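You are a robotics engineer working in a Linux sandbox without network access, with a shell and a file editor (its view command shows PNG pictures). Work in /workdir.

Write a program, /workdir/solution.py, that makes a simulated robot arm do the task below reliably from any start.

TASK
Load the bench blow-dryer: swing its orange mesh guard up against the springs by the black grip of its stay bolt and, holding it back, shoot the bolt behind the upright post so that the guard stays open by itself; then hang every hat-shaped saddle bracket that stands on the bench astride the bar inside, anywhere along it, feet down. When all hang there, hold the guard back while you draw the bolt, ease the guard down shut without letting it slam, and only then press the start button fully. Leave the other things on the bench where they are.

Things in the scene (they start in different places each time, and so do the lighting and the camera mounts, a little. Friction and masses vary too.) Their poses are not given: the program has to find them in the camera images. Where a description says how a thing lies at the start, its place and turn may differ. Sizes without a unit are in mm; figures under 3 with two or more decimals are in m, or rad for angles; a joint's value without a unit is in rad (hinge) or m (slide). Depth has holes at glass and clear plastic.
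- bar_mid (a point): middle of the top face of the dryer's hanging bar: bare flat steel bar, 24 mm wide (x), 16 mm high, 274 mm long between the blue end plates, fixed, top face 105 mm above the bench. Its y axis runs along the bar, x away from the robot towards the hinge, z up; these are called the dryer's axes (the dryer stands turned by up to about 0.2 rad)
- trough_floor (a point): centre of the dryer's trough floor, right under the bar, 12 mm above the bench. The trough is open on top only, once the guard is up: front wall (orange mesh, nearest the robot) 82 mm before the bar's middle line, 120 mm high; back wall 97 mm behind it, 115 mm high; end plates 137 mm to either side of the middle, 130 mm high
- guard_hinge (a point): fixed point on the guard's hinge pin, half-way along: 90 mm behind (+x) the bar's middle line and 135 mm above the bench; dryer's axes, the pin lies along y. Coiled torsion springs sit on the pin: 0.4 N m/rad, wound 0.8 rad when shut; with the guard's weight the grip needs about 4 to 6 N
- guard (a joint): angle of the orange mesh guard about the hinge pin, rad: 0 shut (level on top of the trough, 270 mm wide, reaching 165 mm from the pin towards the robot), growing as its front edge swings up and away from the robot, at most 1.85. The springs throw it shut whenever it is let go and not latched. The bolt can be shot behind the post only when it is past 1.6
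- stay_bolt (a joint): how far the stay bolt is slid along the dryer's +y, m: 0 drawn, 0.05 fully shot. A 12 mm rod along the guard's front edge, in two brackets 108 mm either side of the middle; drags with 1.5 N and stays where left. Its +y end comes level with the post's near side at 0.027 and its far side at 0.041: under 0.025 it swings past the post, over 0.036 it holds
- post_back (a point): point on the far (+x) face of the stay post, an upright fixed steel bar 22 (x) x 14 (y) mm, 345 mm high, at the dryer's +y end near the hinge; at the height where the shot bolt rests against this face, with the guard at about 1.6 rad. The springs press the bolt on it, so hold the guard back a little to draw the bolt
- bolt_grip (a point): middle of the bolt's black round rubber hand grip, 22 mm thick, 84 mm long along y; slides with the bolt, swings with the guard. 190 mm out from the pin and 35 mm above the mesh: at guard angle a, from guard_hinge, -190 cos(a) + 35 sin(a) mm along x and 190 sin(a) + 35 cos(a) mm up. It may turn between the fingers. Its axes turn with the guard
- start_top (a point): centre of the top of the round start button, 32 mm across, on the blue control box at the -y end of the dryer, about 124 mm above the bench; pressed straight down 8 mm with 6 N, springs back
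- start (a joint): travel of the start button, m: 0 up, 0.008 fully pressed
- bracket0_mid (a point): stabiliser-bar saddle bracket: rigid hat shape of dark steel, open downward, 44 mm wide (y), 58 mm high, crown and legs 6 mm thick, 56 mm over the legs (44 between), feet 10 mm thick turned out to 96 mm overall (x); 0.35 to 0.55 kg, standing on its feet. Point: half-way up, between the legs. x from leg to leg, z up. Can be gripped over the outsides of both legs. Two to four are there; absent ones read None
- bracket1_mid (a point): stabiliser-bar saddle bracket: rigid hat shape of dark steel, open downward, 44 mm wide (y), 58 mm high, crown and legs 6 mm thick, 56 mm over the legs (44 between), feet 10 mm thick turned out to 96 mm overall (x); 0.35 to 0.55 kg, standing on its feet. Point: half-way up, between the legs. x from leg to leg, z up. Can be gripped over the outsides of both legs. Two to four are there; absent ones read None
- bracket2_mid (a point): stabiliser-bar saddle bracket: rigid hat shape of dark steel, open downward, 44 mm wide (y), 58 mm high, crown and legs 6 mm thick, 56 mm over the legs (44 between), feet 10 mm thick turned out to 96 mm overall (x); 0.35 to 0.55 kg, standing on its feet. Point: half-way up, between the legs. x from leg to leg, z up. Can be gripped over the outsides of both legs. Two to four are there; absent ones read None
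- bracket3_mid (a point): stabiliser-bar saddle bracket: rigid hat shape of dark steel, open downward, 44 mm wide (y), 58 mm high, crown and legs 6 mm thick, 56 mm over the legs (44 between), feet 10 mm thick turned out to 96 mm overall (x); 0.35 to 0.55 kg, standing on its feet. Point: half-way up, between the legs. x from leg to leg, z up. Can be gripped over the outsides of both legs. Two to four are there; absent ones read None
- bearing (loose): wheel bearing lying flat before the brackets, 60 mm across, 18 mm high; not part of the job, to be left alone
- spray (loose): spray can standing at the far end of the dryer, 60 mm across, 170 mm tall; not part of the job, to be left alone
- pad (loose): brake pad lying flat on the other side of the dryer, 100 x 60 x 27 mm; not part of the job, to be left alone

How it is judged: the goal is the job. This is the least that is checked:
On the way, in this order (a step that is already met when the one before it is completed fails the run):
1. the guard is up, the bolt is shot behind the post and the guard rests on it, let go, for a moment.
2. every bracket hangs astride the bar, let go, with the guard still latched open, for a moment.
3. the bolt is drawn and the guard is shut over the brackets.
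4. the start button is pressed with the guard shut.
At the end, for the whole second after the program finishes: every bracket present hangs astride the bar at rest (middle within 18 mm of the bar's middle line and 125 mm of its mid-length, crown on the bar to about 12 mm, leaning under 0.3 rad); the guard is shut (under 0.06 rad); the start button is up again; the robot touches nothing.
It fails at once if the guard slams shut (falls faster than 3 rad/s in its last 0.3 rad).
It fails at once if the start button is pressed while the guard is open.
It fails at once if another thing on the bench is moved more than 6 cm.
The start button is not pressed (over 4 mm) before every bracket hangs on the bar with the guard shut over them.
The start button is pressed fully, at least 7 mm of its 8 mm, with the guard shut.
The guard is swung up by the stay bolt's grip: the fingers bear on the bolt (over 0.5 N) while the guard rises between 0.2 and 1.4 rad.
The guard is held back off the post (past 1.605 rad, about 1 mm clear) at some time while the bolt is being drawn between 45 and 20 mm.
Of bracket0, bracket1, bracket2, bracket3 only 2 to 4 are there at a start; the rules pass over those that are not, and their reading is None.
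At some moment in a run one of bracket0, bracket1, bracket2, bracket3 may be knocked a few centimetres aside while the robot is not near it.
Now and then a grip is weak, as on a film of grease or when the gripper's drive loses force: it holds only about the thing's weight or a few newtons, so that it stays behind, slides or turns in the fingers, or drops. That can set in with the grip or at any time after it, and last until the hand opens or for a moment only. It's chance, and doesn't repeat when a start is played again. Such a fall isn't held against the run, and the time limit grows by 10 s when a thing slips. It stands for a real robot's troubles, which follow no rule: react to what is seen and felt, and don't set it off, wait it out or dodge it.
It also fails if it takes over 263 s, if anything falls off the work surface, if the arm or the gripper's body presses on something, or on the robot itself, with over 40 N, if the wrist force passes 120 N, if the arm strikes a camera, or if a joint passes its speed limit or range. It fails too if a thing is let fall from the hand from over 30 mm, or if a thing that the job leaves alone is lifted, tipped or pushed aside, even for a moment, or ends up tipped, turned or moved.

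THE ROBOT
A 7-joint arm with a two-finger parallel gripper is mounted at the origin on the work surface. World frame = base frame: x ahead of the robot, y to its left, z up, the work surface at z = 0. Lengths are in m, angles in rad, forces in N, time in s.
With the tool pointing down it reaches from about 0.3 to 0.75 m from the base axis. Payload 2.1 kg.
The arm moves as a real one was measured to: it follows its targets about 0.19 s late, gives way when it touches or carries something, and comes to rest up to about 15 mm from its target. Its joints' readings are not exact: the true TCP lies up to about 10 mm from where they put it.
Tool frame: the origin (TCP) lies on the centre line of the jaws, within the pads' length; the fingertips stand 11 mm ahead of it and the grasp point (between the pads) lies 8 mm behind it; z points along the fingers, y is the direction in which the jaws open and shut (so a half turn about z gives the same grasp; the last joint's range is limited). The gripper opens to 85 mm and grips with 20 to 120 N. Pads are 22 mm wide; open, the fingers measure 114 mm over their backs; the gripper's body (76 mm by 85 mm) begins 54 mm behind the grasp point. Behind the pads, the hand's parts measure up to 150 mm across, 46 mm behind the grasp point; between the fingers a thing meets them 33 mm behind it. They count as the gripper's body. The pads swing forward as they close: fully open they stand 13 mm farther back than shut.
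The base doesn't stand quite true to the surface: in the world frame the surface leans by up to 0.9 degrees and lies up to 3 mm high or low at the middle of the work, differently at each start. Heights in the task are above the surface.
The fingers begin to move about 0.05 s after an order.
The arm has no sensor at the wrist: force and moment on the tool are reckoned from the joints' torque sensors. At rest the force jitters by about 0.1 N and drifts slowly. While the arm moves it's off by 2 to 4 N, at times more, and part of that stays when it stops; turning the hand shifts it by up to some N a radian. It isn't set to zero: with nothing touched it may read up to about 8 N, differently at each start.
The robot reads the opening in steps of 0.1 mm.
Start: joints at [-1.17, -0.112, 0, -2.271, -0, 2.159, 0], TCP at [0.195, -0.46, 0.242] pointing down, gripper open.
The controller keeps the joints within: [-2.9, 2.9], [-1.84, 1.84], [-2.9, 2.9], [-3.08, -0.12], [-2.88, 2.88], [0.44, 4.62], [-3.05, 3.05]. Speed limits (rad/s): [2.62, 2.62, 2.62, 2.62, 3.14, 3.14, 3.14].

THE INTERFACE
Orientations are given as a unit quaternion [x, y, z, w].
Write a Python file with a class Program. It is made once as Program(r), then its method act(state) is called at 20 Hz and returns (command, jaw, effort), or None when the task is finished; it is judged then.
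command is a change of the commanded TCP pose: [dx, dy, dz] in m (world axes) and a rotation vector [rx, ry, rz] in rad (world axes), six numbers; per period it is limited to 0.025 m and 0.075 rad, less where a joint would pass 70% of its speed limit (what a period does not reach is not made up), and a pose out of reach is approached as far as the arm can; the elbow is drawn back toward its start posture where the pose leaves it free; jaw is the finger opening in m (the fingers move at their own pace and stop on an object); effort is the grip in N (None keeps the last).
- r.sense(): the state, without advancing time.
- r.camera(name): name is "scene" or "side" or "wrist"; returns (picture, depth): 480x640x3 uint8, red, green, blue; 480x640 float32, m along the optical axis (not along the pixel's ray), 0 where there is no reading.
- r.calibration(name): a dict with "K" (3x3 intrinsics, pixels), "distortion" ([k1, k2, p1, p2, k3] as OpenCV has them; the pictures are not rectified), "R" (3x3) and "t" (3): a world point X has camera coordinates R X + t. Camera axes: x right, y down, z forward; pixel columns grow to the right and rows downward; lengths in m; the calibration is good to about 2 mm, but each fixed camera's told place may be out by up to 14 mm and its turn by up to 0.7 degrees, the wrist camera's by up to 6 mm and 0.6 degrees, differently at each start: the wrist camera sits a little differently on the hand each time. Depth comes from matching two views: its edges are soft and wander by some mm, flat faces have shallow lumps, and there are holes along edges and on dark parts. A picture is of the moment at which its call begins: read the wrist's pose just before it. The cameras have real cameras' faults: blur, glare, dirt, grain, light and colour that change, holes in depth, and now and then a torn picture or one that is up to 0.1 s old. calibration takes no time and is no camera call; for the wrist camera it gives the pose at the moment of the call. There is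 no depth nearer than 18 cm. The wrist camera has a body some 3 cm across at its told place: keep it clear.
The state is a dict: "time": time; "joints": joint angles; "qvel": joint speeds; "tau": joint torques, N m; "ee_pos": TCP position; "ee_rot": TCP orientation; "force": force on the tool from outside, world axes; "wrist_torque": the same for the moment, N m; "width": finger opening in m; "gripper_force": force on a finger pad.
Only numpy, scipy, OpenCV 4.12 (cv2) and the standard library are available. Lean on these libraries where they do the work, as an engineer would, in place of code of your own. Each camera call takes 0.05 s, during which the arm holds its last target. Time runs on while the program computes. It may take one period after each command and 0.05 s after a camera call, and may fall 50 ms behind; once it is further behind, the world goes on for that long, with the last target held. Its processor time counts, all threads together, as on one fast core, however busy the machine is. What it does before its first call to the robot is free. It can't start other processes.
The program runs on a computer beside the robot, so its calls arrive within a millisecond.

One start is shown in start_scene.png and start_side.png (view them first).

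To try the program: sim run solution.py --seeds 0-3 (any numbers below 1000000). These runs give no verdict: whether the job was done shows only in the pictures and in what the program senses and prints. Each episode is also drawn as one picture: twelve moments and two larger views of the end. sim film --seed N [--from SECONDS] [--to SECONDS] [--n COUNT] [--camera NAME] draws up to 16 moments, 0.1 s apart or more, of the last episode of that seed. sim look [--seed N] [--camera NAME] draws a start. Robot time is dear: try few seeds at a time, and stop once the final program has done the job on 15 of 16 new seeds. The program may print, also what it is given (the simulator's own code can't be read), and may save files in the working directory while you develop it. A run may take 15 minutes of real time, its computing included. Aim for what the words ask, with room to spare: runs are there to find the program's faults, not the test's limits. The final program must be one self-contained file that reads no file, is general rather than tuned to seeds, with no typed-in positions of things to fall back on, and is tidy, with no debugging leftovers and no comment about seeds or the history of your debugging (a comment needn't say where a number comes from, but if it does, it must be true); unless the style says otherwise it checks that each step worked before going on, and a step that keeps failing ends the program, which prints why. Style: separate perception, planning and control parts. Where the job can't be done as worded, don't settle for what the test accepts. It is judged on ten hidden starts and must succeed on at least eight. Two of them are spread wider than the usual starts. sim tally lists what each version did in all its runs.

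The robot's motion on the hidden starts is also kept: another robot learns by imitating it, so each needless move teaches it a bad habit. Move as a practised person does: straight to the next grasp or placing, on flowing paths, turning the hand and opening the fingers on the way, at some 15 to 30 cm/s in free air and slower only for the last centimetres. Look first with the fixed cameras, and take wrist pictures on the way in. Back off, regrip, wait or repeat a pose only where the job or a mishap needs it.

View /workdir/start_scene.png

View /workdir/start_side.png

```bash
cd /workdir; ls -la; sim --help; sim run --help; sim film --help; sim look --help; nproc; python3 -V; python3 -c "import matplotlib; print(matplotlib.__version__)"; pip list 2>/dev/null
```

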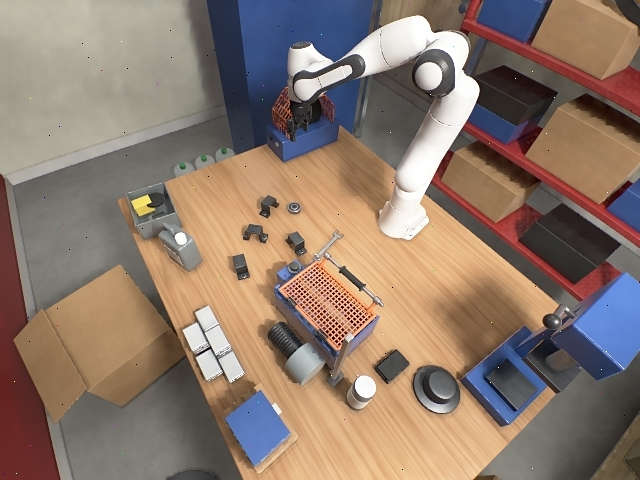

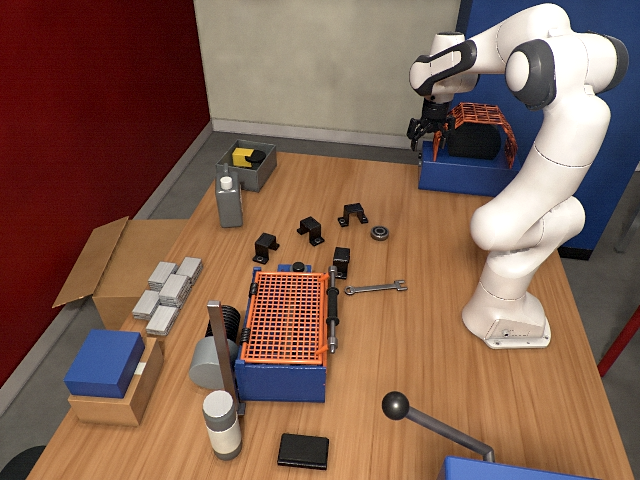

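```text
total 932
drwxr-xr-x  3 agent agent   4096 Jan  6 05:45 .
drwxr-xr-x 23 root  root    4096 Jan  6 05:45 ..
drwxr-xr-x  2 agent agent   4096 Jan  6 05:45 pics
-rw-r--r--  1 agent agent 429423 Jan  1  1970 start_scene.png
-rw-r--r--  1 agent agent 509803 Jan  1  1970 start_side.png
usage: sim [-h] {run,look,film,tally} ...

positional arguments:
  {run,look,film,tally}

options:
  -h, --help            show this help message and exit
usage: sim run [-h] [--seeds SEEDS] [--film] program

positional arguments:
  program

options:
  -h, --help     show this help message and exit
  --seeds SEEDS
  --film
usage: sim film [-h] [--seed SEED] [--from START] [--to STOP] [--n N]
                [--camera CAMERA]

options:
  -h, --help       show this help message and exit
  --seed SEED
  --from START
  --to STOP
  --n N
  --camera CAMERA
usage: sim look [-h] [--seed SEED] [--camera CAMERA]

options:
  -h, --help       show this help message and exit
  --seed SEED
  --camera CAMERA
4
Python 3.13.15
Traceback (most recent call last):
  File "<string>", line 1, in <module>
    import matplotlib; print(matplotlib.__version__)
    ^^^^^^^^^^^^^^^^^
ModuleNotFoundError: No module named 'matplotlib'
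```

```bash
cd /workdir; mkdir -p data; cat > probe.py <<'E'
import numpy as np, pickle, time, os
class Program:
    def __init__(s,r):
        s.r=r
        d={'state':r.sense()}
        for n in ('scene','side','wrist'):
            d[n]=[(r.calibration(n),)+tuple(r.camera(n)) for i in range(3)]
        i=0
        while os.path.exists(f'data/p{i}.pkl'): i+=1
        pickle.dump(d,open(f'data/p{i}.pkl','wb'))
        print(i,d['state'])
        for n in ('scene','side','wrist'): print(n,d[n][0][0])
    def act(s,st): return None
E
sim run probe.py --seeds 0; ls pics data; sim tally
```

```text
seed 0: ran (1.75 s)
  peaks (forces smoothed over 0.04 s; joint_speed as a share of its limit): {'wrist_N': 0.06, 'joint_speed': 0.0}
  printed:
    0 {'time': 0.0, 'joints': array([-1.17002737e+00, -1.12385349e-01,  7.37644860e-04, -2.27001694e+00,
           -2.31881029e-07,  2.15935602e+00,  5.21118512e-05]), 'qvel': array([-0.00204626, -0.00080191, -0.00158293, -0.00010097,  0.00096213,
            0.00298213, -0.00035993]), 'tau': array([ -1.82020434, -28.4927254 ,  -1.9353752 ,  25.07854294,
             0.31361965,   3.08157537,   0.07617665]), 'ee_pos': array([ 0.19556698, -0.46064847,  0.24307667]), 'ee_rot': array([ 8.33892219e-01, -5.51926645e-01,  6.96125264e-04,  5.10407361e-04]), 'force': array([ 2.3560583 ,  2.44354009, -3.95993826]), 'wrist_torque': array([ 0.37684149, -0.20778988,  0.0952482 ]), 'gripper_force': 0.0, 'width': 0.085359}
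    scene {'K': array([[324.32,   0.  , 300.79],
           [  0.  , 322.99, 246.64],
           [  0.  ,   0.  ,   1.  ]]), 'distortion': array([ 0.023, -0.038,  0.   ,  0.   ,  0.   ]), 'R': array([[-0.79183066,  0.61044959,  0.01885504],
           [ 0.49289093,  0.65696294, -0.57048947],
           [-0.36064212, -0.44243757, -0.82108846]]), 't': array([ 0.34325639, -0.11644626,  1.41509163])}
    side {'K': array([[463.70666667,   0.        , 321.42      ],
           [  0.        , 463.87333333, 239.59333333],
           [  0.        ,   0.        ,   1.        ]]), 'distortion': array([ 8.700e-03, -5.664e-02, -3.500e-04,  8.000e-05,  3.764e-02]), 'R': array([[-0.98499727, -0.17140955,  0.01997862],
           [-0.12465009,  0.62663261, -0.76928144],
           [ 0.11934292, -0.76023045, -0.63859762]]), 't': array([0.45640615, 0.20558135, 1.21081434])}
    wrist {'K': array([[432.4,   0. , 320.5],
           [  0. , 432.2, 239.9],
           [  0. ,   0. ,   1. ]]), 'distortion': array([-0.028 ,  0.0185,  0.    ,  0.    ,  0.    ]), 'R': array([[ 9.20127092e-01,  3.91619368e-01,  6.35863045e-04],
           [ 3.77165481e-01, -8.86601762e-01,  2.67737775e-01],
           [ 1.05415055e-01, -2.46112954e-01, -9.63491609e-01]]), 't': array([-0.00131558, -0.51777326,  0.24423158])}
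1 run
data:
p0.pkl

pics:
version 1, probe.py: 1 runs, on seeds 0; peak wrist force 0 N, highest fall 0 mm, largest shift of a thing to be left alone 0 mm
The program as it stands hasn't run.
```

```bash
cd /workdir; sim run probe.py --seeds 1-7 | grep -v '^    ' ; ls data pics; cat > v.py <<'E'
import pickle,cv2,numpy as np
ims=[]
for i in range(8):
    d=pickle.load(open(f'data/p{i}.pkl','rb'))
    c=d['side'][0][0]; c2=d['scene'][0][0]; print(-c['R'].T@c['t'], -c2['R'].T@c2['t'])
    ims.append(d['side'][0][1][...,::-1])
cv2.imwrite('pics/a.png',np.vstack([np.hstack(ims[:2]),np.hstack(ims[2:4])]))
cv2.imwrite('pics/b.png',np.vstack([np.hstack(ims[4:6]),np.hstack(ims[6:8])]))
d=pickle.load(open('data/p0.pkl','rb'))
o=[]
for n in('scene','side','wrist'):
    c,im,z=d[n][0]
    zz=cv2.applyColorMap(np.clip(z/1.6*255 if n!='wrist' else z/.5*255,0,255).astype('u1'),cv2.COLORMAP_TURBO); zz[z==0]=0
    o.append(np.hstack([im[...,::-1],zz]))
cv2.imwrite('pics/c.png',np.vstack(o))
from scipy.spatial.transform import Rotation as Ro
s=d['state'];c=d['wrist'][0][0];R=Ro.from_quat(s['ee_rot']).as_matrix()
print(R, R.T@(-c['R'].T@c['t']-s['ee_pos']), R.T@c['R'].T)
E
python3 v.py
```

View /workdir/pics/a.png

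View /workdir/pics/b.png

View /workdir/pics/c.png

```text
seed 1: ran (1.75 s)
  peaks (forces smoothed over 0.04 s; joint_speed as a share of its limit): {'wrist_N': 0.08, 'joint_speed': 0.0}
  printed:
seed 2: ran (1.75 s)
  peaks (forces smoothed over 0.04 s; joint_speed as a share of its limit): {'wrist_N': 0.06, 'joint_speed': 0.0}
  printed:
seed 3: ran (1.75 s)
  peaks (forces smoothed over 0.04 s; joint_speed as a share of its limit): {'wrist_N': 0.09, 'joint_speed': 0.0}
  printed:
seed 4: ran (1.75 s)
  peaks (forces smoothed over 0.04 s; joint_speed as a share of its limit): {'wrist_N': 0.07, 'joint_speed': 0.0}
  printed:
seed 5: ran (1.75 s)
  peaks (forces smoothed over 0.04 s; joint_speed as a share of its limit): {'wrist_N': 0.08, 'joint_speed': 0.0}
  printed:
seed 6: ran (1.75 s)
  peaks (forces smoothed over 0.04 s; joint_speed as a share of its limit): {'wrist_N': 0.07, 'joint_speed': 0.0}
  printed:
seed 7: ran (1.75 s)
  peaks (forces smoothed over 0.04 s; joint_speed as a share of its limit): {'wrist_N': 0.07, 'joint_speed': 0.0}
  printed:
7 run
data:
p0.pkl
p1.pkl
p2.pkl
p3.pkl
p4.pkl
p5.pkl
p6.pkl
p7.pkl

pics:
[0.33068242 0.86990633 0.92225471] [0.83953788 0.49304986 1.08901193]
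[0.32620683 0.88999565 0.95915399] [0.85318223 0.50366364 1.06584273]
[0.29616804 0.90514296 0.9159779 ] [0.8419636  0.49649557 1.06760702]
[0.34176429 0.89183629 0.92837962] [0.85833339 0.48389596 1.03091939]
[0.35382074 0.86367419 0.94415764] [0.8639478  0.52657789 1.06662712]
[0.30912496 0.87482827 0.94801457] [0.84969306 0.48121759 1.07010283]
[0.33731497 0.88320552 0.93793755] [0.85427473 0.50026175 1.07329697]
[0.30342379 0.86628399 0.9484868 ] [0.8240179  0.47883808 1.04807779]
[[ 3.90752987e-01 -9.20495381e-01  5.97572036e-04]
 [-9.20493960e-01 -3.90753435e-01 -1.61966962e-03]
 [ 1.72440173e-03  8.28292911e-05 -9.99998510e-01]] [-0.06673844 -0.00145633 -0.1309821 ] [[-9.39756487e-04  9.63951792e-01  2.66075289e-01]
 [-9.99999299e-01 -7.14222225e-04 -9.44394482e-04]
 [-7.20313869e-04 -2.66075990e-01  9.63951788e-01]]
```

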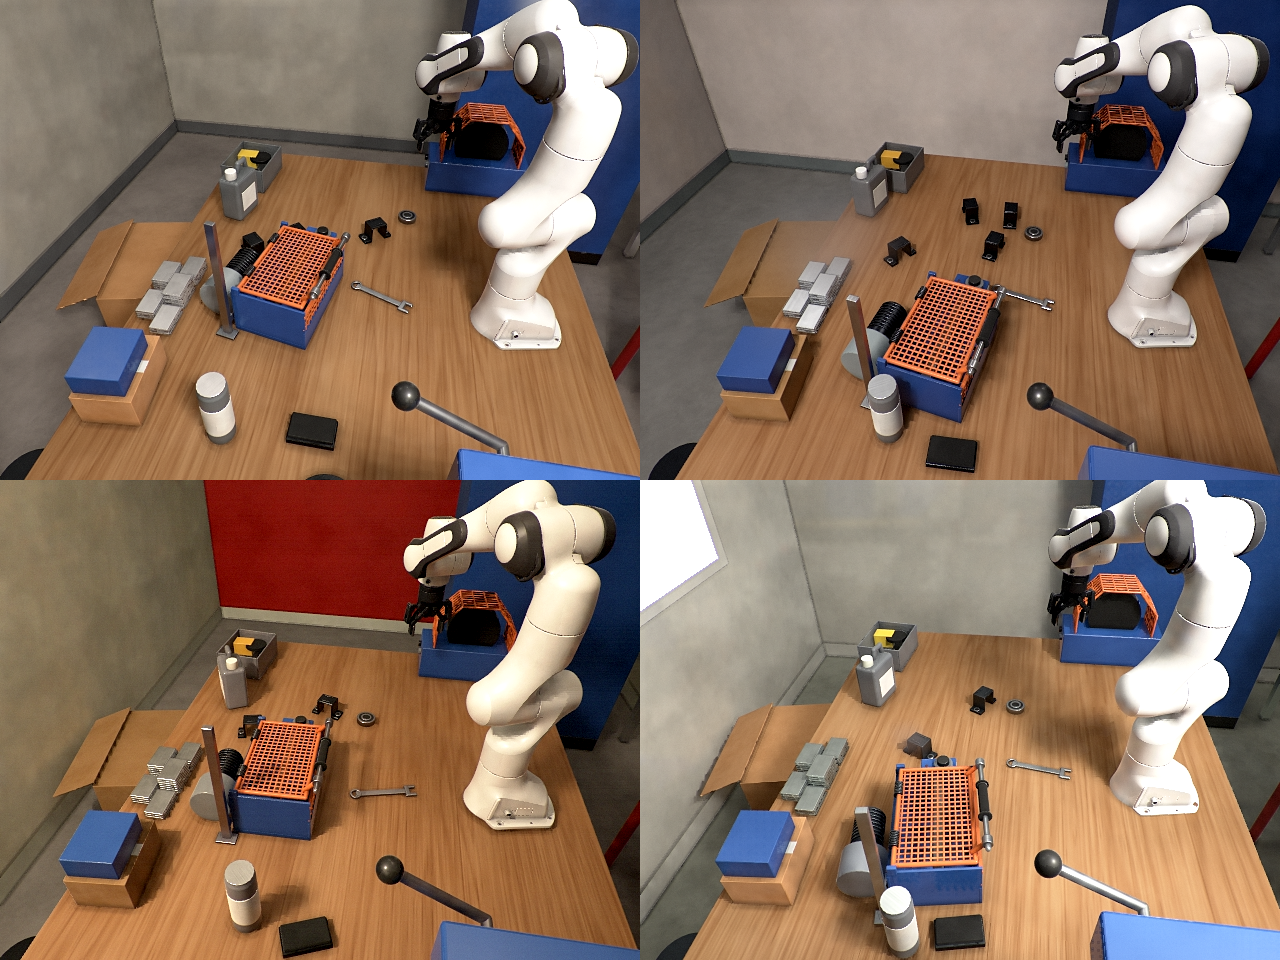

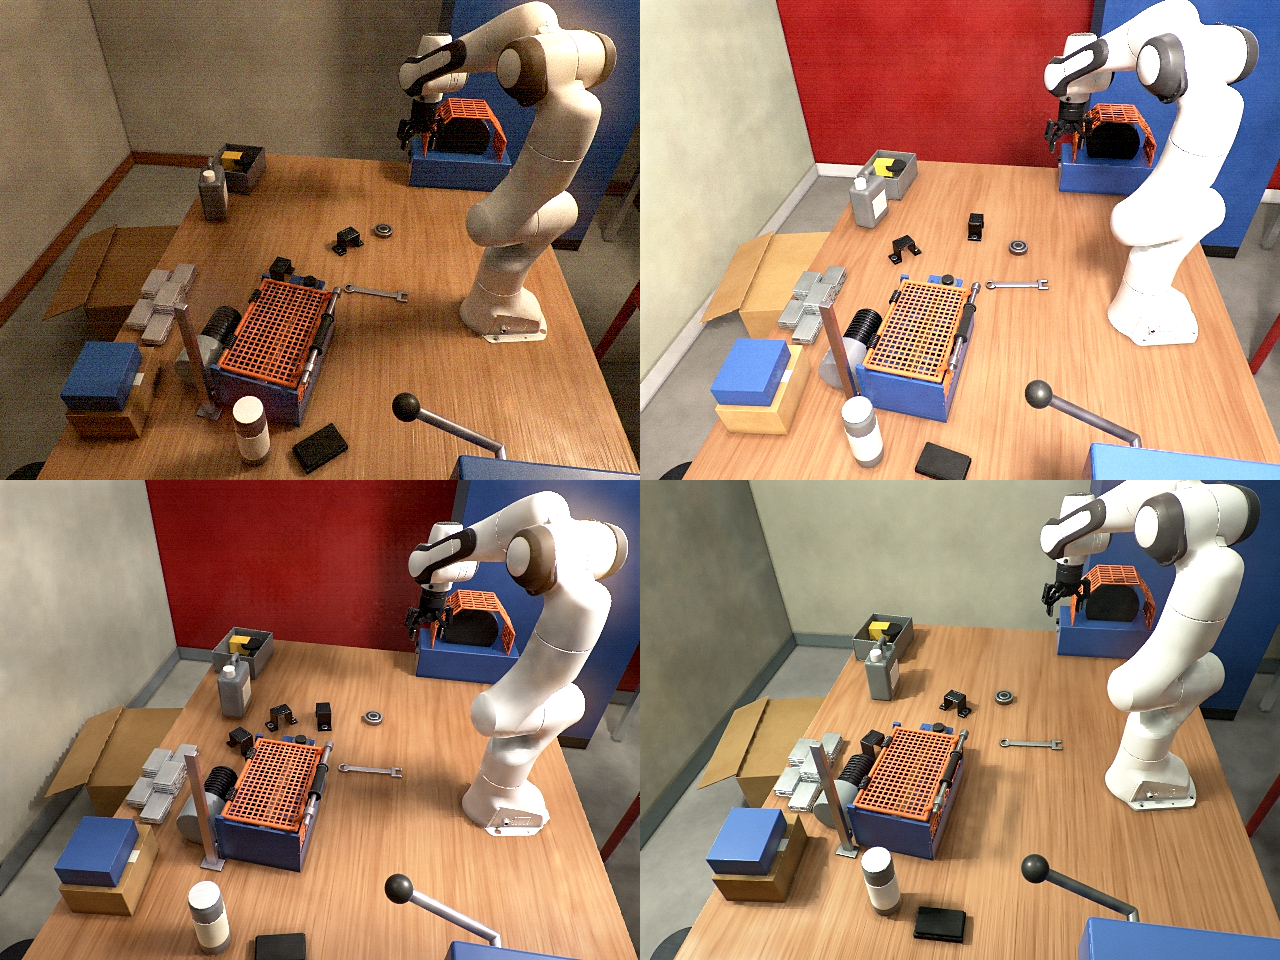

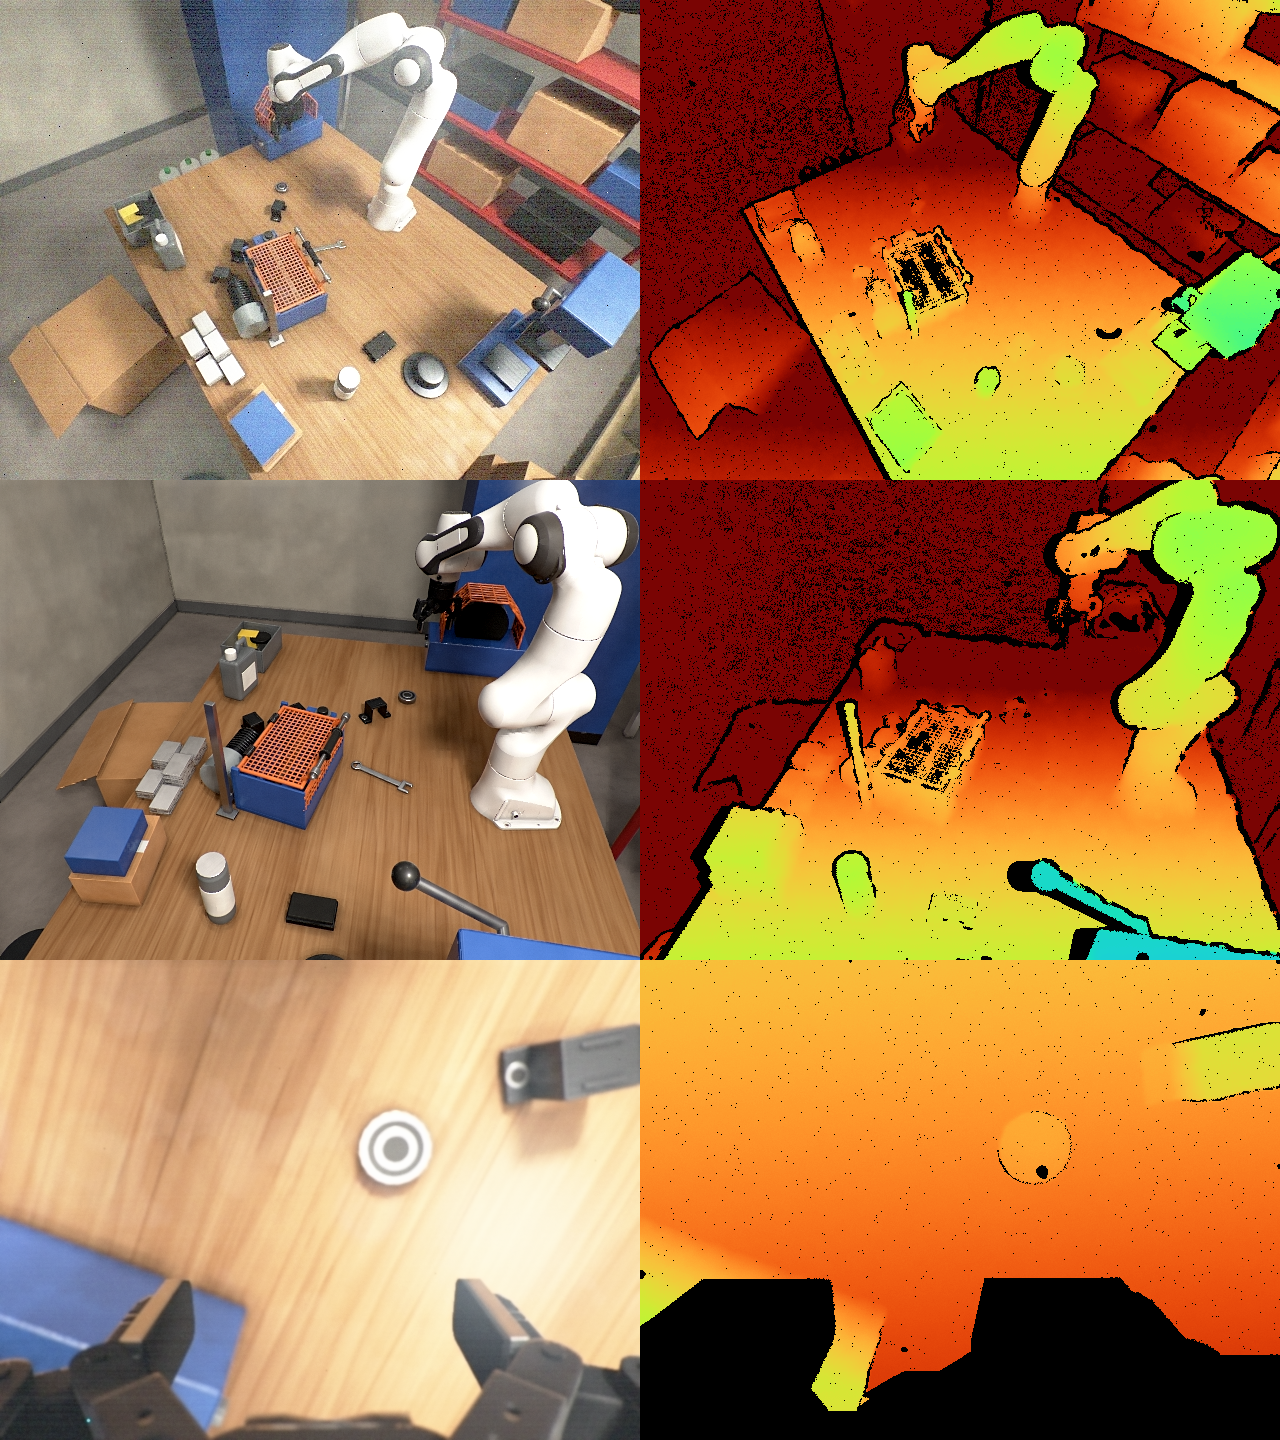

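```bash
cd /workdir; cat > lib.py <<'E'
import pickle,cv2,numpy as np
from scipy.spatial.transform import Rotation as Ro
def cloud(c,z):
    v,u=np.mgrid[:480,:640]
    n=cv2.undistortPoints(np.stack([u,v],-1).reshape(-1,1,2).astype('f4'),c['K'],c['distortion']).reshape(480,640,2)
    P=np.dstack([n,np.ones((480,640))])*z[...,None]
    return (P-c['t'])@c['R']
def ortho(P,col,ok,x0,x1,y0,y1,res,zmax=.2,rad=1):
    P=P[ok];col=col[ok];o=np.argsort(P[:,2]);P=P[o];col=col[o]
    H,W=int((x1-x0)/res),int((y1-y0)/res)
    i=((x1-P[:,0])/res).astype(int);j=((y1-P[:,1])/res).astype(int)
    m=(i>=0)&(i<H-rad)&(j>=0)&(j<W-rad)&(P[:,2]<.4)
    im=np.zeros((H,W,3),'u1');h=np.full((H,W),-1.,'f4')
    ii=np.stack([i[m]+a for a in range(rad+1) for b in range(rad+1)],1).ravel();jj=np.stack([j[m]+b for a in range(rad+1) for b in range(rad+1)],1).ravel();k=(rad+1)**2
    im[ii,jj]=np.repeat(col[m],k,0);h[ii,jj]=np.repeat(P[m,2],k)
    hh=cv2.applyColorMap(np.clip((h+.02)/(zmax+.02)*255,0,255).astype('u1'),cv2.COLORMAP_TURBO);hh[h==-1]=0
    return im[...,::-1],hh
E
cat > v.py <<'E'
from lib import *
rows=[]
for i in (0,1,4):
    d=pickle.load(open(f'data/p{i}.pkl','rb'));r=[]
    for n in('scene','side'):
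        c,im,z=d[n][0]
        r+=ortho(cloud(c,z),im,z>0,.1,.9,-.65,.35,.0025)
    rows.append(np.hstack(r))
cv2.imwrite('pics/a.png',np.vstack(rows))
d=pickle.load(open(f'data/p3.pkl','rb'))
d2=pickle.load(open(f'data/p1.pkl','rb'))
cv2.imwrite('pics/b.png',np.hstack([cv2.resize(d['side'][0][1][230:450,170:380,::-1],None,fx=4,fy=4,interpolation=cv2.INTER_CUBIC),cv2.resize(d2['scene'][0][1][200:420,210:420,::-1],None,fx=4,fy=4,interpolation=cv2.INTER_CUBIC)]))
E
python3 v.py
```

View /workdir/pics/a.png

View /workdir/pics/b.png

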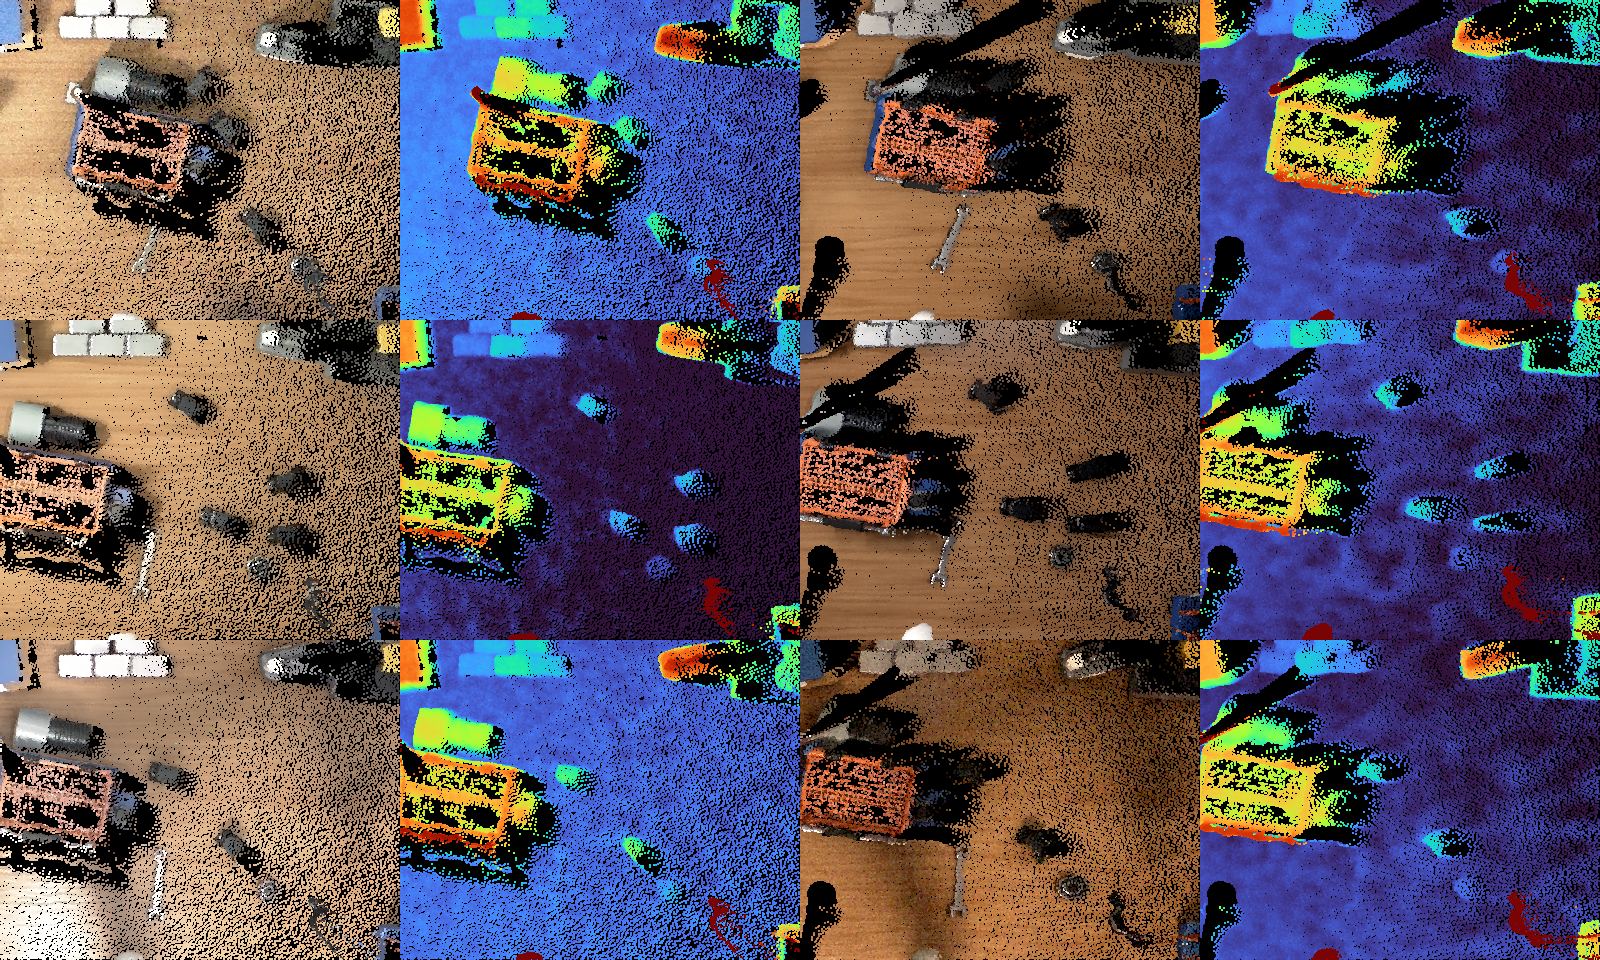

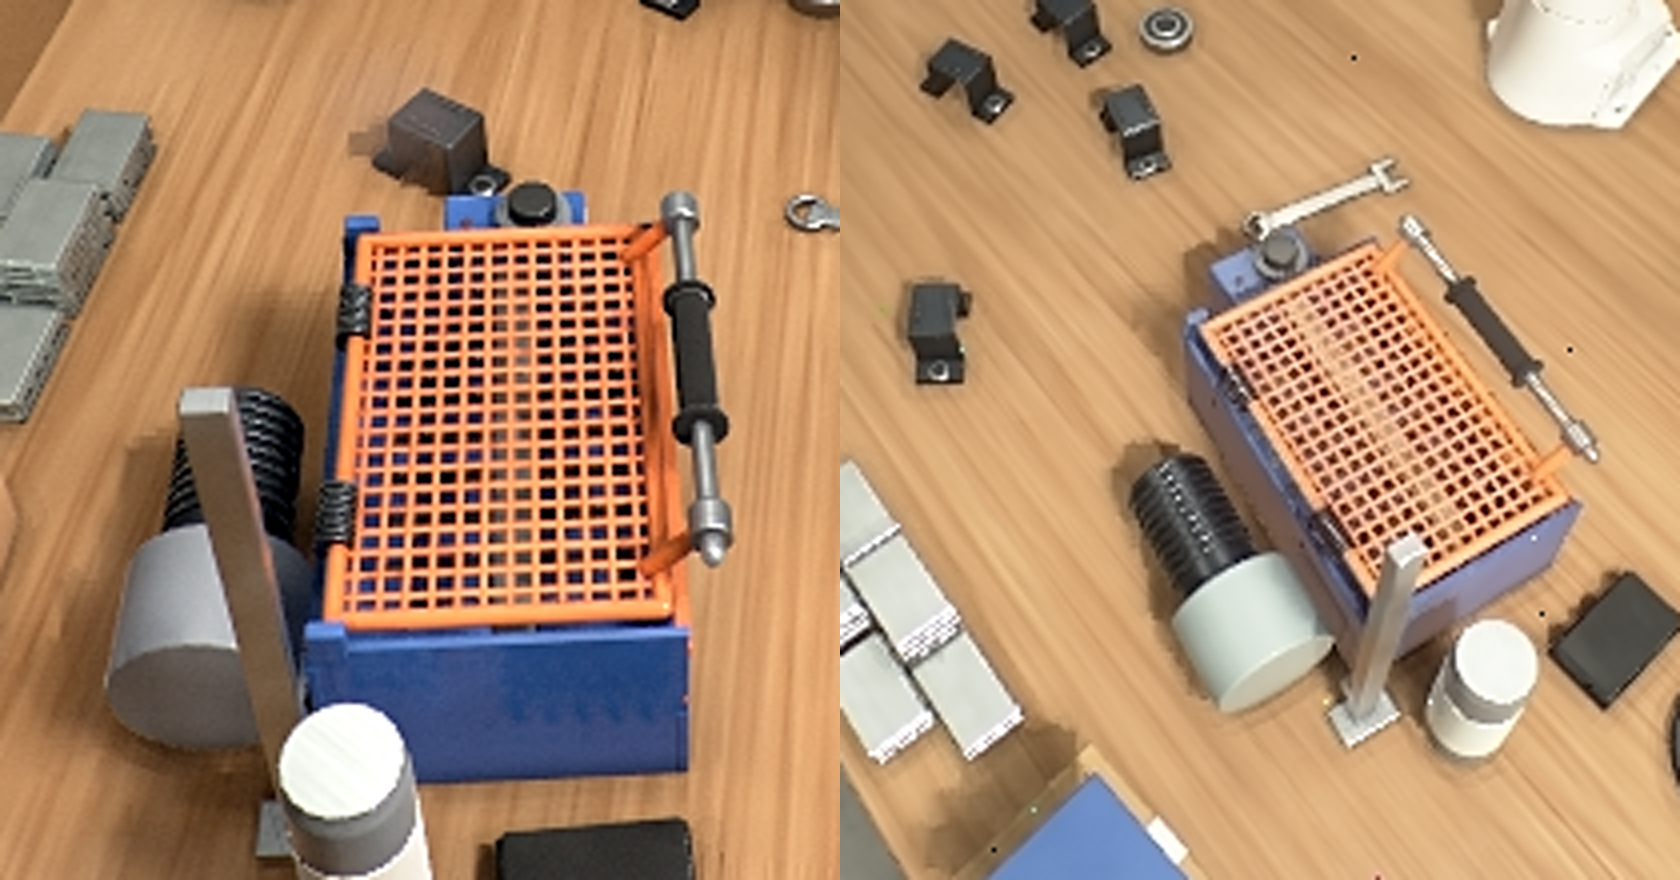

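```bash
cd /workdir; cat > kin.py <<'E'
from lib import *
DH=[(0,.333,0),(0,0,-np.pi/2),(0,.316,np.pi/2),(.0825,0,np.pi/2),(-.0825,.384,-np.pi/2),(0,0,np.pi/2),(.088,0,np.pi/2)]
def fk(q,L=.107):
    T=np.eye(4);F=[]
    for (a,d,al),t in zip(DH,q):
        ca,sa,c,s=np.cos(al),np.sin(al),np.cos(t),np.sin(t)
        T=T@np.array([[c,-s,0,a],[s*ca,c*ca,-sa,-sa*d],[s*sa,c*sa,ca,ca*d],[0,0,0,1]]);F.append(T)
    p=T[:3,3]+T[:3,2]*L
    J=np.array([np.r_[np.cross(f[:3,2],p-f[:3,3]),f[:3,2]] for f in F]).T
    return p,T[:3,:3],J
if __name__=='__main__':
  for i in range(3):
    s=pickle.load(open(f'data/p{i}.pkl','rb'))['state']
    p,R,J=fk(s['joints']);print(R.T@(s['ee_pos']-p), (Ro.from_matrix(R).inv()*Ro.from_quat(s['ee_rot'])).as_rotvec())
    c=pickle.load(open(f'data/p{i}.pkl','rb'))['wrist'][0][0];R=Ro.from_quat(s['ee_rot']).as_matrix()
    print(R.T@(-c['R'].T@c['t']-s['ee_pos']), Ro.from_matrix(R.T@c['R'].T).as_rotvec(),c['K'].ravel())
E
python3 kin.py
cat > v.py <<'E'
from lib import *
import time
def level(P,ok):
    m=ok&(P[...,0]>.15)&(P[...,0]<.85)&(abs(P[...,1])<.55)&(abs(P[...,2])<.05)
    Q=P[m][::7];A=np.c_[Q[:,:2],np.ones(len(Q))];w=np.ones(len(Q),bool)
    for t in(.02,.01,.006,.005):
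        k=np.linalg.lstsq(A[w],Q[w,2],rcond=None)[0];w=abs(A@k-Q[:,2])<t
    return k
rows=[]
for i in range(8):
    d=pickle.load(open(f'data/p{i}.pkl','rb'));r=[]
    for n in('scene','side'):
        c,im,z=d[n][0];P=cloud(c,z);k=level(P,z>0);P[...,2]-=P[...,:2]@k[:2]+k[2]
        f=im.astype('f4');warm=(f[...,0]-f[...,2])>.25*f[...,0]
        m=(z>0)&warm&(abs(P[...,2]-.135)<.025)&(P[...,0]>.3)&(P[...,0]<.75)&(abs(P[...,1])<.45)
        print(i,n,k.round(3),np.median(P[m],0).round(3),m.sum())
        r.append(ortho(P,im,(z>0)&warm&(abs(P[...,2]-.135)<.025),.2,.95,-.5,.5,.0025)[0])
    rows.append(np.hstack(r))
cv2.imwrite('pics/a.png',np.hstack([np.vstack(rows[:4]),np.vstack(rows[4:])]))
E
python3 v.py
```

View /workdir/pics/a.png

```text
[-8.86518833e-18 -6.63526874e-16  1.62400000e-01] [ 1.78611466e-15  7.25331253e-17 -2.20501629e-16]
[-0.06673844 -0.00145633 -0.1309821 ] [-0.21077048  0.21209331 -1.56127343] [432.4   0.  320.5   0.  432.2 239.9   0.    0.    1. ]
[-4.25772543e-17 -7.13582787e-16  1.62400000e-01] [ 1.74068659e-15 -4.99817202e-17  1.56817562e-18]
[-0.06675491 -0.00143514 -0.13099278] [-0.21070071  0.21203029 -1.56116595] [432.4   0.  320.5   0.  432.2 239.9   0.    0.    1. ]
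[ 7.02787242e-17 -6.61923366e-16  1.62400000e-01] [ 1.78513888e-15  4.56449115e-17 -2.20465841e-16]
[-0.06674839 -0.00145768 -0.13099296] [-0.21078024  0.2120244  -1.56129218] [432.4   0.  320.5   0.  432.2 239.9   0.    0.    1. ]
0 scene [-0.008  0.016  0.015] [0.521 0.007 0.124] 1281
0 side [-0.01   0.013 -0.004] [0.535 0.027 0.124] 3157
1 scene [ 0.002  0.021 -0.018] [0.469 0.242 0.125] 1821
1 side [ 0.012  0.015 -0.015] [0.489 0.234 0.124] 3755
2 scene [ 0.017  0.    -0.015] [0.543 0.057 0.125] 1616
2 side [ 0.018 -0.007 -0.005] [0.534 0.081 0.127] 3424
3 scene [-0.01   0.006 -0.007] [0.495 0.272 0.123] 1799
3 side [-0.018 -0.003  0.005] [0.484 0.255 0.125] 4169
4 scene [-0.016 -0.002  0.015] [0.507 0.211 0.124] 1625
4 side [-0.014  0.003 -0.004] [0.516 0.232 0.126] 4857
5 scene [-0.006  0.008  0.011] [0.53  0.214 0.124] 1713
5 side [ 0.001  0.019 -0.001] [0.518 0.218 0.125] 3993
6 scene [-0.007  0.004  0.008] [0.55  0.13  0.123] 1755
6 side [-0.002  0.002  0.007] [0.537 0.146 0.126] 3471
7 scene [0.001 0.015 0.003] [0.544 0.149 0.123] 1903
7 side [ 0.006  0.012 -0.003] [0.554 0.165 0.127] 3717
```

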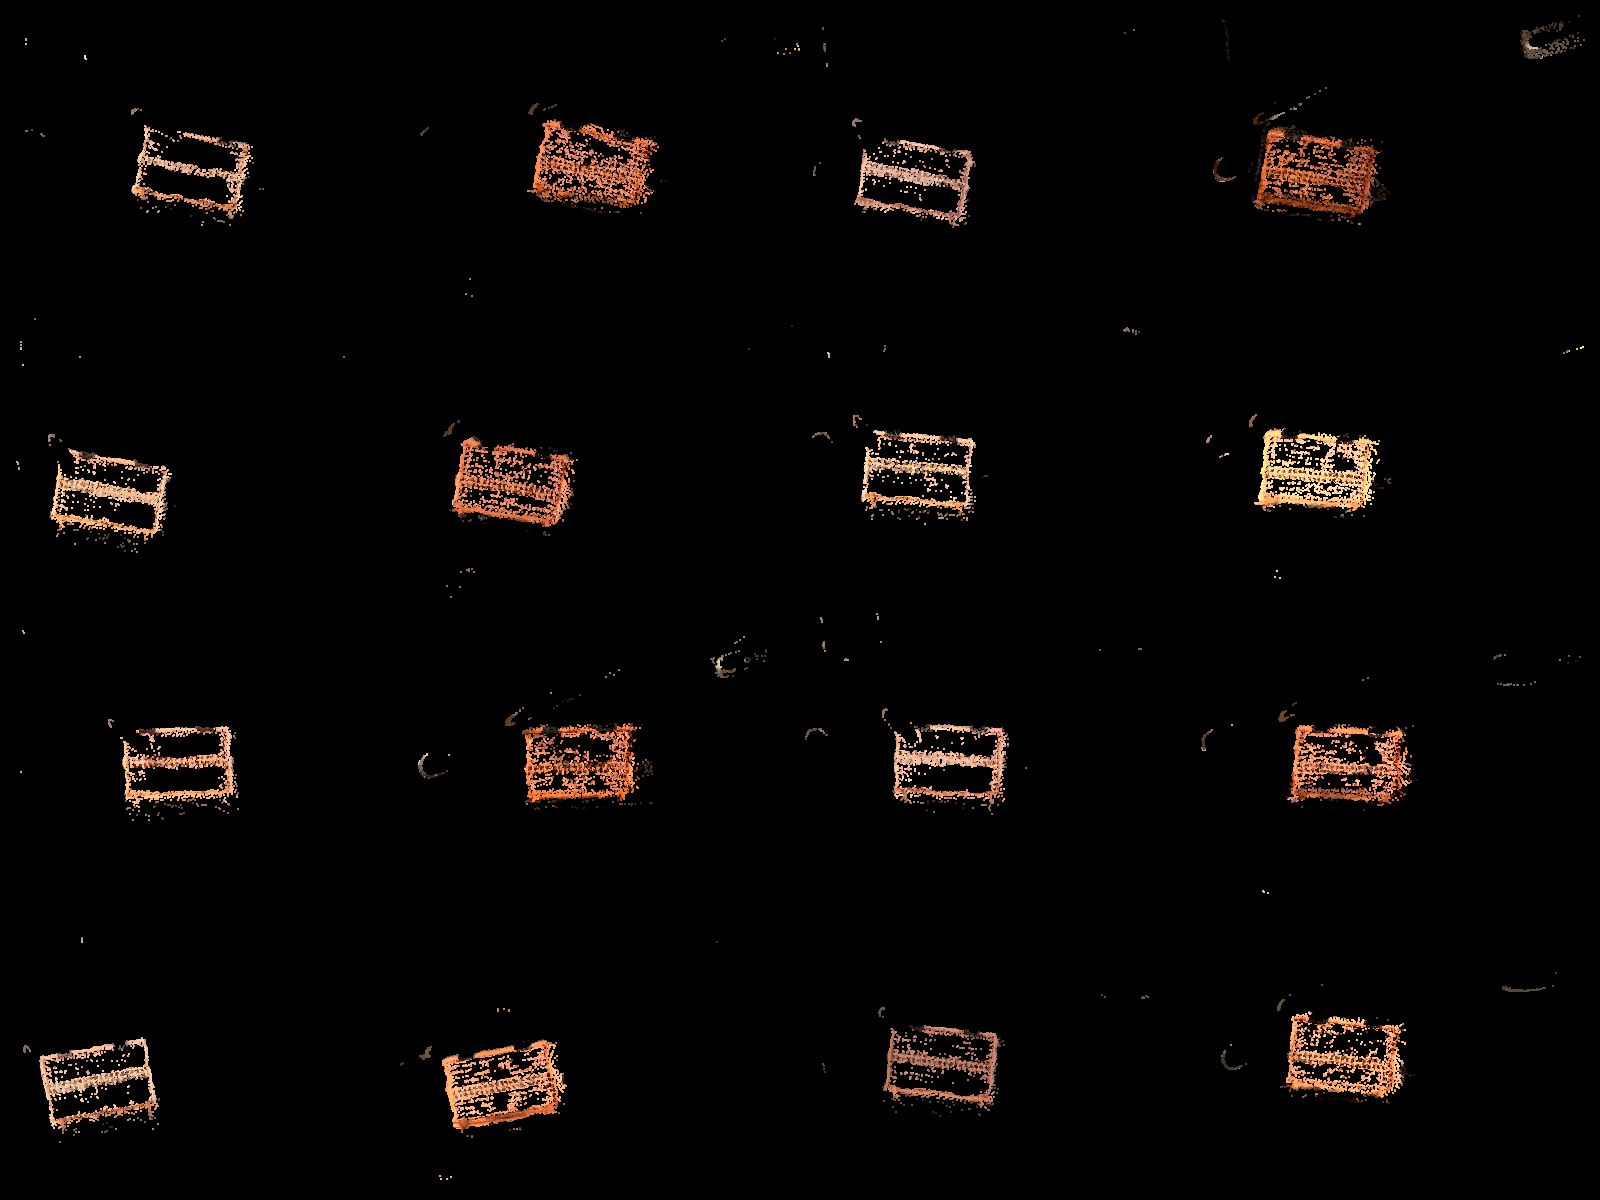

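```bash
cd /workdir; cat > v.py <<'E'
from kin import *
Q0=np.array([-1.17,-.112,0,-2.271,0,2.159,0]);LO=np.array([-2.9,-1.84,-2.9,-3.08,-2.88,.44,-3.05]);HI=np.array([2.9,1.84,2.9,-.12,2.88,4.62,3.05])
def ik(q,p,R,n=40):
    for i in range(n):
        a,B,J=fk(q,.2694);e=np.r_[p-a,Ro.from_matrix(R@B.T).as_rotvec()];e*=min(1,.1/max(1e-9,np.linalg.norm(e)))
        Ji=J.T@np.linalg.inv(J@J.T+1e-4*np.eye(6));q=np.clip(q+Ji@e+(np.eye(7)-Ji@J)@(Q0-q)*.1*(i<n-5),LO,HI)
    return q,np.linalg.norm(e)
np.set_printoptions(precision=2,suppress=True,linewidth=150)
for (x,y,w) in [(.45,0,0),(.47,.0,.2),(.5,.15,-.2),(.47,.28,-.2),(.57,.28,.2),(.57,.28,-.2),(.58,0,0)]:
  for sg in (-1,):
    D=Ro.from_euler('z',w).as_matrix();print(x,y,w,sg)
    for a,phi in[(0,-.6),(0,-.8),(0,-1.),(.5,-.6),(1,-.4),(1.72,-.3),(1.72,0),(1.72,.2)]:
        R=D@Ro.from_euler('y',phi).as_matrix()@np.array([[0,sg,0],[sg,0,0],[0,0,-1]])
        p=np.array([x,y,0])+D@[.09-.19*np.cos(a)+.035*np.sin(a),0,.135+.19*np.sin(a)+.035*np.cos(a)]+R[:,2]*.01
        q,e=ik(Q0,p,R,120);print('  ',a,phi,q,round(e,3))
E
python3 v.py
```

```text
0.45 0 0 -1
   0 -0.6 [-0.29 -0.67  0.76 -3.08  1.65  2.97  0.46] 0.029
   0 -0.8 [-0.48 -0.83  1.07 -3.08  2.32  2.81 -0.01] 0.041
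   0 -1.0 [-0.47 -0.92  1.17 -3.08  2.82  2.72 -0.36] 0.1
   0.5 -0.6 [-0.36 -0.88  0.57 -3.03  0.93  2.72  0.96] 0.0
   1 -0.4 [-0.68 -0.65  0.66 -2.61  0.61  2.4   1.13] 0.0
   1.72 -0.3 [-0.66 -0.06  0.65 -2.13  0.06  2.37  1.53] 0.0
   1.72 0 [-0.43  0.16  0.45 -1.79 -0.07  1.93  1.62] 0.0
   1.72 0.2 [-0.27  0.33  0.33 -1.52 -0.09  1.63  1.63] 0.0
0.47 0.0 0.2 -1
   0 -0.6 [-0.44 -0.59  0.62 -3.03  1.62  2.81  0.05] 0.0
   0 -0.8 [-0.61 -0.7   0.78 -3.07  2.12  2.63 -0.37] 0.0
   0 -1.0 [-0.6  -0.69  0.7  -3.08  2.45  2.48 -0.73] 0.078
   0.5 -0.6 [-0.38 -0.73  0.44 -2.95  1.01  2.7   0.58] 0.0
   1 -0.4 [-0.64 -0.54  0.6  -2.55  0.6   2.41  0.93] 0.0
   1.72 -0.3 [-0.56  0.    0.6  -2.06  0.07  2.36  1.37] 0.0
   1.72 0 [-0.35  0.22  0.44 -1.71 -0.1   1.91  1.48] 0.0
   1.72 0.2 [-0.19  0.39  0.31 -1.42 -0.13  1.6   1.5 ] 0.0
0.5 0.15 -0.2 -1
   0 -0.6 [-0.58 -0.7   1.44 -2.85  1.01  2.96  1.71] 0.0
   0 -0.8 [-0.69 -0.67  1.72 -2.83  1.38  3.26  1.53] 0.0
   0 -1.0 [ 0.22  0.39  0.75 -2.78  1.2   4.36  1.39] 0.0
   0.5 -0.6 [-0.57 -0.84  1.16 -2.74  0.82  2.69  1.7 ] 0.0
   1 -0.4 [-0.87 -0.64  1.12 -2.37  0.58  2.37  1.68] 0.0
   1.72 -0.3 [-0.25  0.15  0.49 -1.88 -0.25  2.28  2.14] 0.0
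   1.72 0 [-0.1   0.35  0.34 -1.52 -0.12  1.85  2.02] 0.0
   1.72 0.2 [ 0.    0.54  0.22 -1.19 -0.04  1.54  1.98] 0.0
0.47 0.28 -0.2 -1
   0 -0.6 [-0.53 -0.96  1.58 -2.64  0.94  2.67  2.07] 0.0
   0 -0.8 [-0.49 -1.12  1.7  -2.68  1.01  2.78  2.17] 0.0
   0 -1.0 [-0.45 -1.31  1.83 -2.7   1.03  2.85  2.32] 0.0
   0.5 -0.6 [-0.56 -0.99  1.35 -2.55  0.8   2.5   1.99] 0.0
   1 -0.4 [-0.87 -0.8   1.29 -2.23  0.68  2.23  1.87] 0.0
   1.72 -0.3 [-1.51 -0.86  1.58 -1.77  0.84  2.    1.69] 0.0
   1.72 0 [ 0.09  0.38  0.36 -1.48 -0.14  1.83  2.23] 0.0
   1.72 0.2 [ 0.17  0.55  0.26 -1.18 -0.02  1.55  2.17] 0.0
0.57 0.28 0.2 -1
   0 -0.6 [-1.04 -0.37  1.81 -2.56  1.17  3.14  1.08] 0.0
   0 -0.8 [ 0.03  0.26  0.81 -2.62  1.01  3.83  1.01] 0.0
   0 -1.0 [-0.84 -1.22  1.76 -2.53  2.53  2.76  0.38] 0.0
   0.5 -0.6 [-0.81 -0.47  1.4  -2.47  0.78  2.87  1.37] 0.0
   1 -0.4 [-1.28 -0.66  1.56 -2.    0.8   2.29  1.34] 0.0
   1.72 -0.3 [ 0.26  0.55  0.23 -1.3  -0.22  2.12  1.9 ] 0.0
   1.72 0 [ 0.38  0.83  0.06 -0.73 -0.04  1.57  1.79] 0.023
   1.72 0.2 [ 0.37  0.72  0.04 -0.96  0.01  1.49  1.78] 0.1
0.57 0.28 -0.2 -1
   0 -0.6 [-0.92 -0.96  1.71 -2.41  1.03  2.69  1.86] 0.0
   0 -0.8 [-0.88 -1.08  1.79 -2.46  1.13  2.87  1.9 ] 0.0
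   0 -1.0 [ 0.46  0.62  0.61 -2.22  1.36  4.35  1.04] 0.0
   0.5 -0.6 [-0.94 -0.92  1.51 -2.31  0.86  2.54  1.86] 0.0
   1 -0.4 [-1.3  -0.85  1.52 -1.93  0.8   2.17  1.76] 0.0
   1.72 -0.3 [ 0.23  0.49  0.19 -1.37 -0.29  2.09  2.28] 0.0
   1.72 0 [ 0.31  0.87  0.07 -0.64 -0.05  1.51  2.12] 0.0
   1.72 0.2 [ 0.28  0.99  0.07 -0.51  0.04  1.21  2.11] 0.1
0.58 0 0 -1
   0 -0.6 [-0.73 -0.14  0.98 -2.63  1.77  3.18  0.07] 0.0
   0 -0.8 [-1.19 -0.74  1.45 -2.73  2.28  2.66 -0.08] 0.0
   0 -1.0 [-1.19 -0.82  1.49 -2.79  2.7   2.54 -0.38] 0.0
   0.5 -0.6 [-0.59 -0.34  0.7  -2.67  0.78  2.95  0.99] 0.0
   1 -0.4 [-0.75 -0.15  0.73 -2.25  0.17  2.53  1.45] 0.0
   1.72 -0.3 [-0.23  0.36  0.26 -1.6  -0.12  2.24  1.64] 0.0
   1.72 0 [-0.08  0.64  0.14 -1.05 -0.08  1.68  1.61] 0.0
   1.72 0.2 [ 0.    1.17  0.02 -0.33 -0.02  1.02  1.57] 0.1
```

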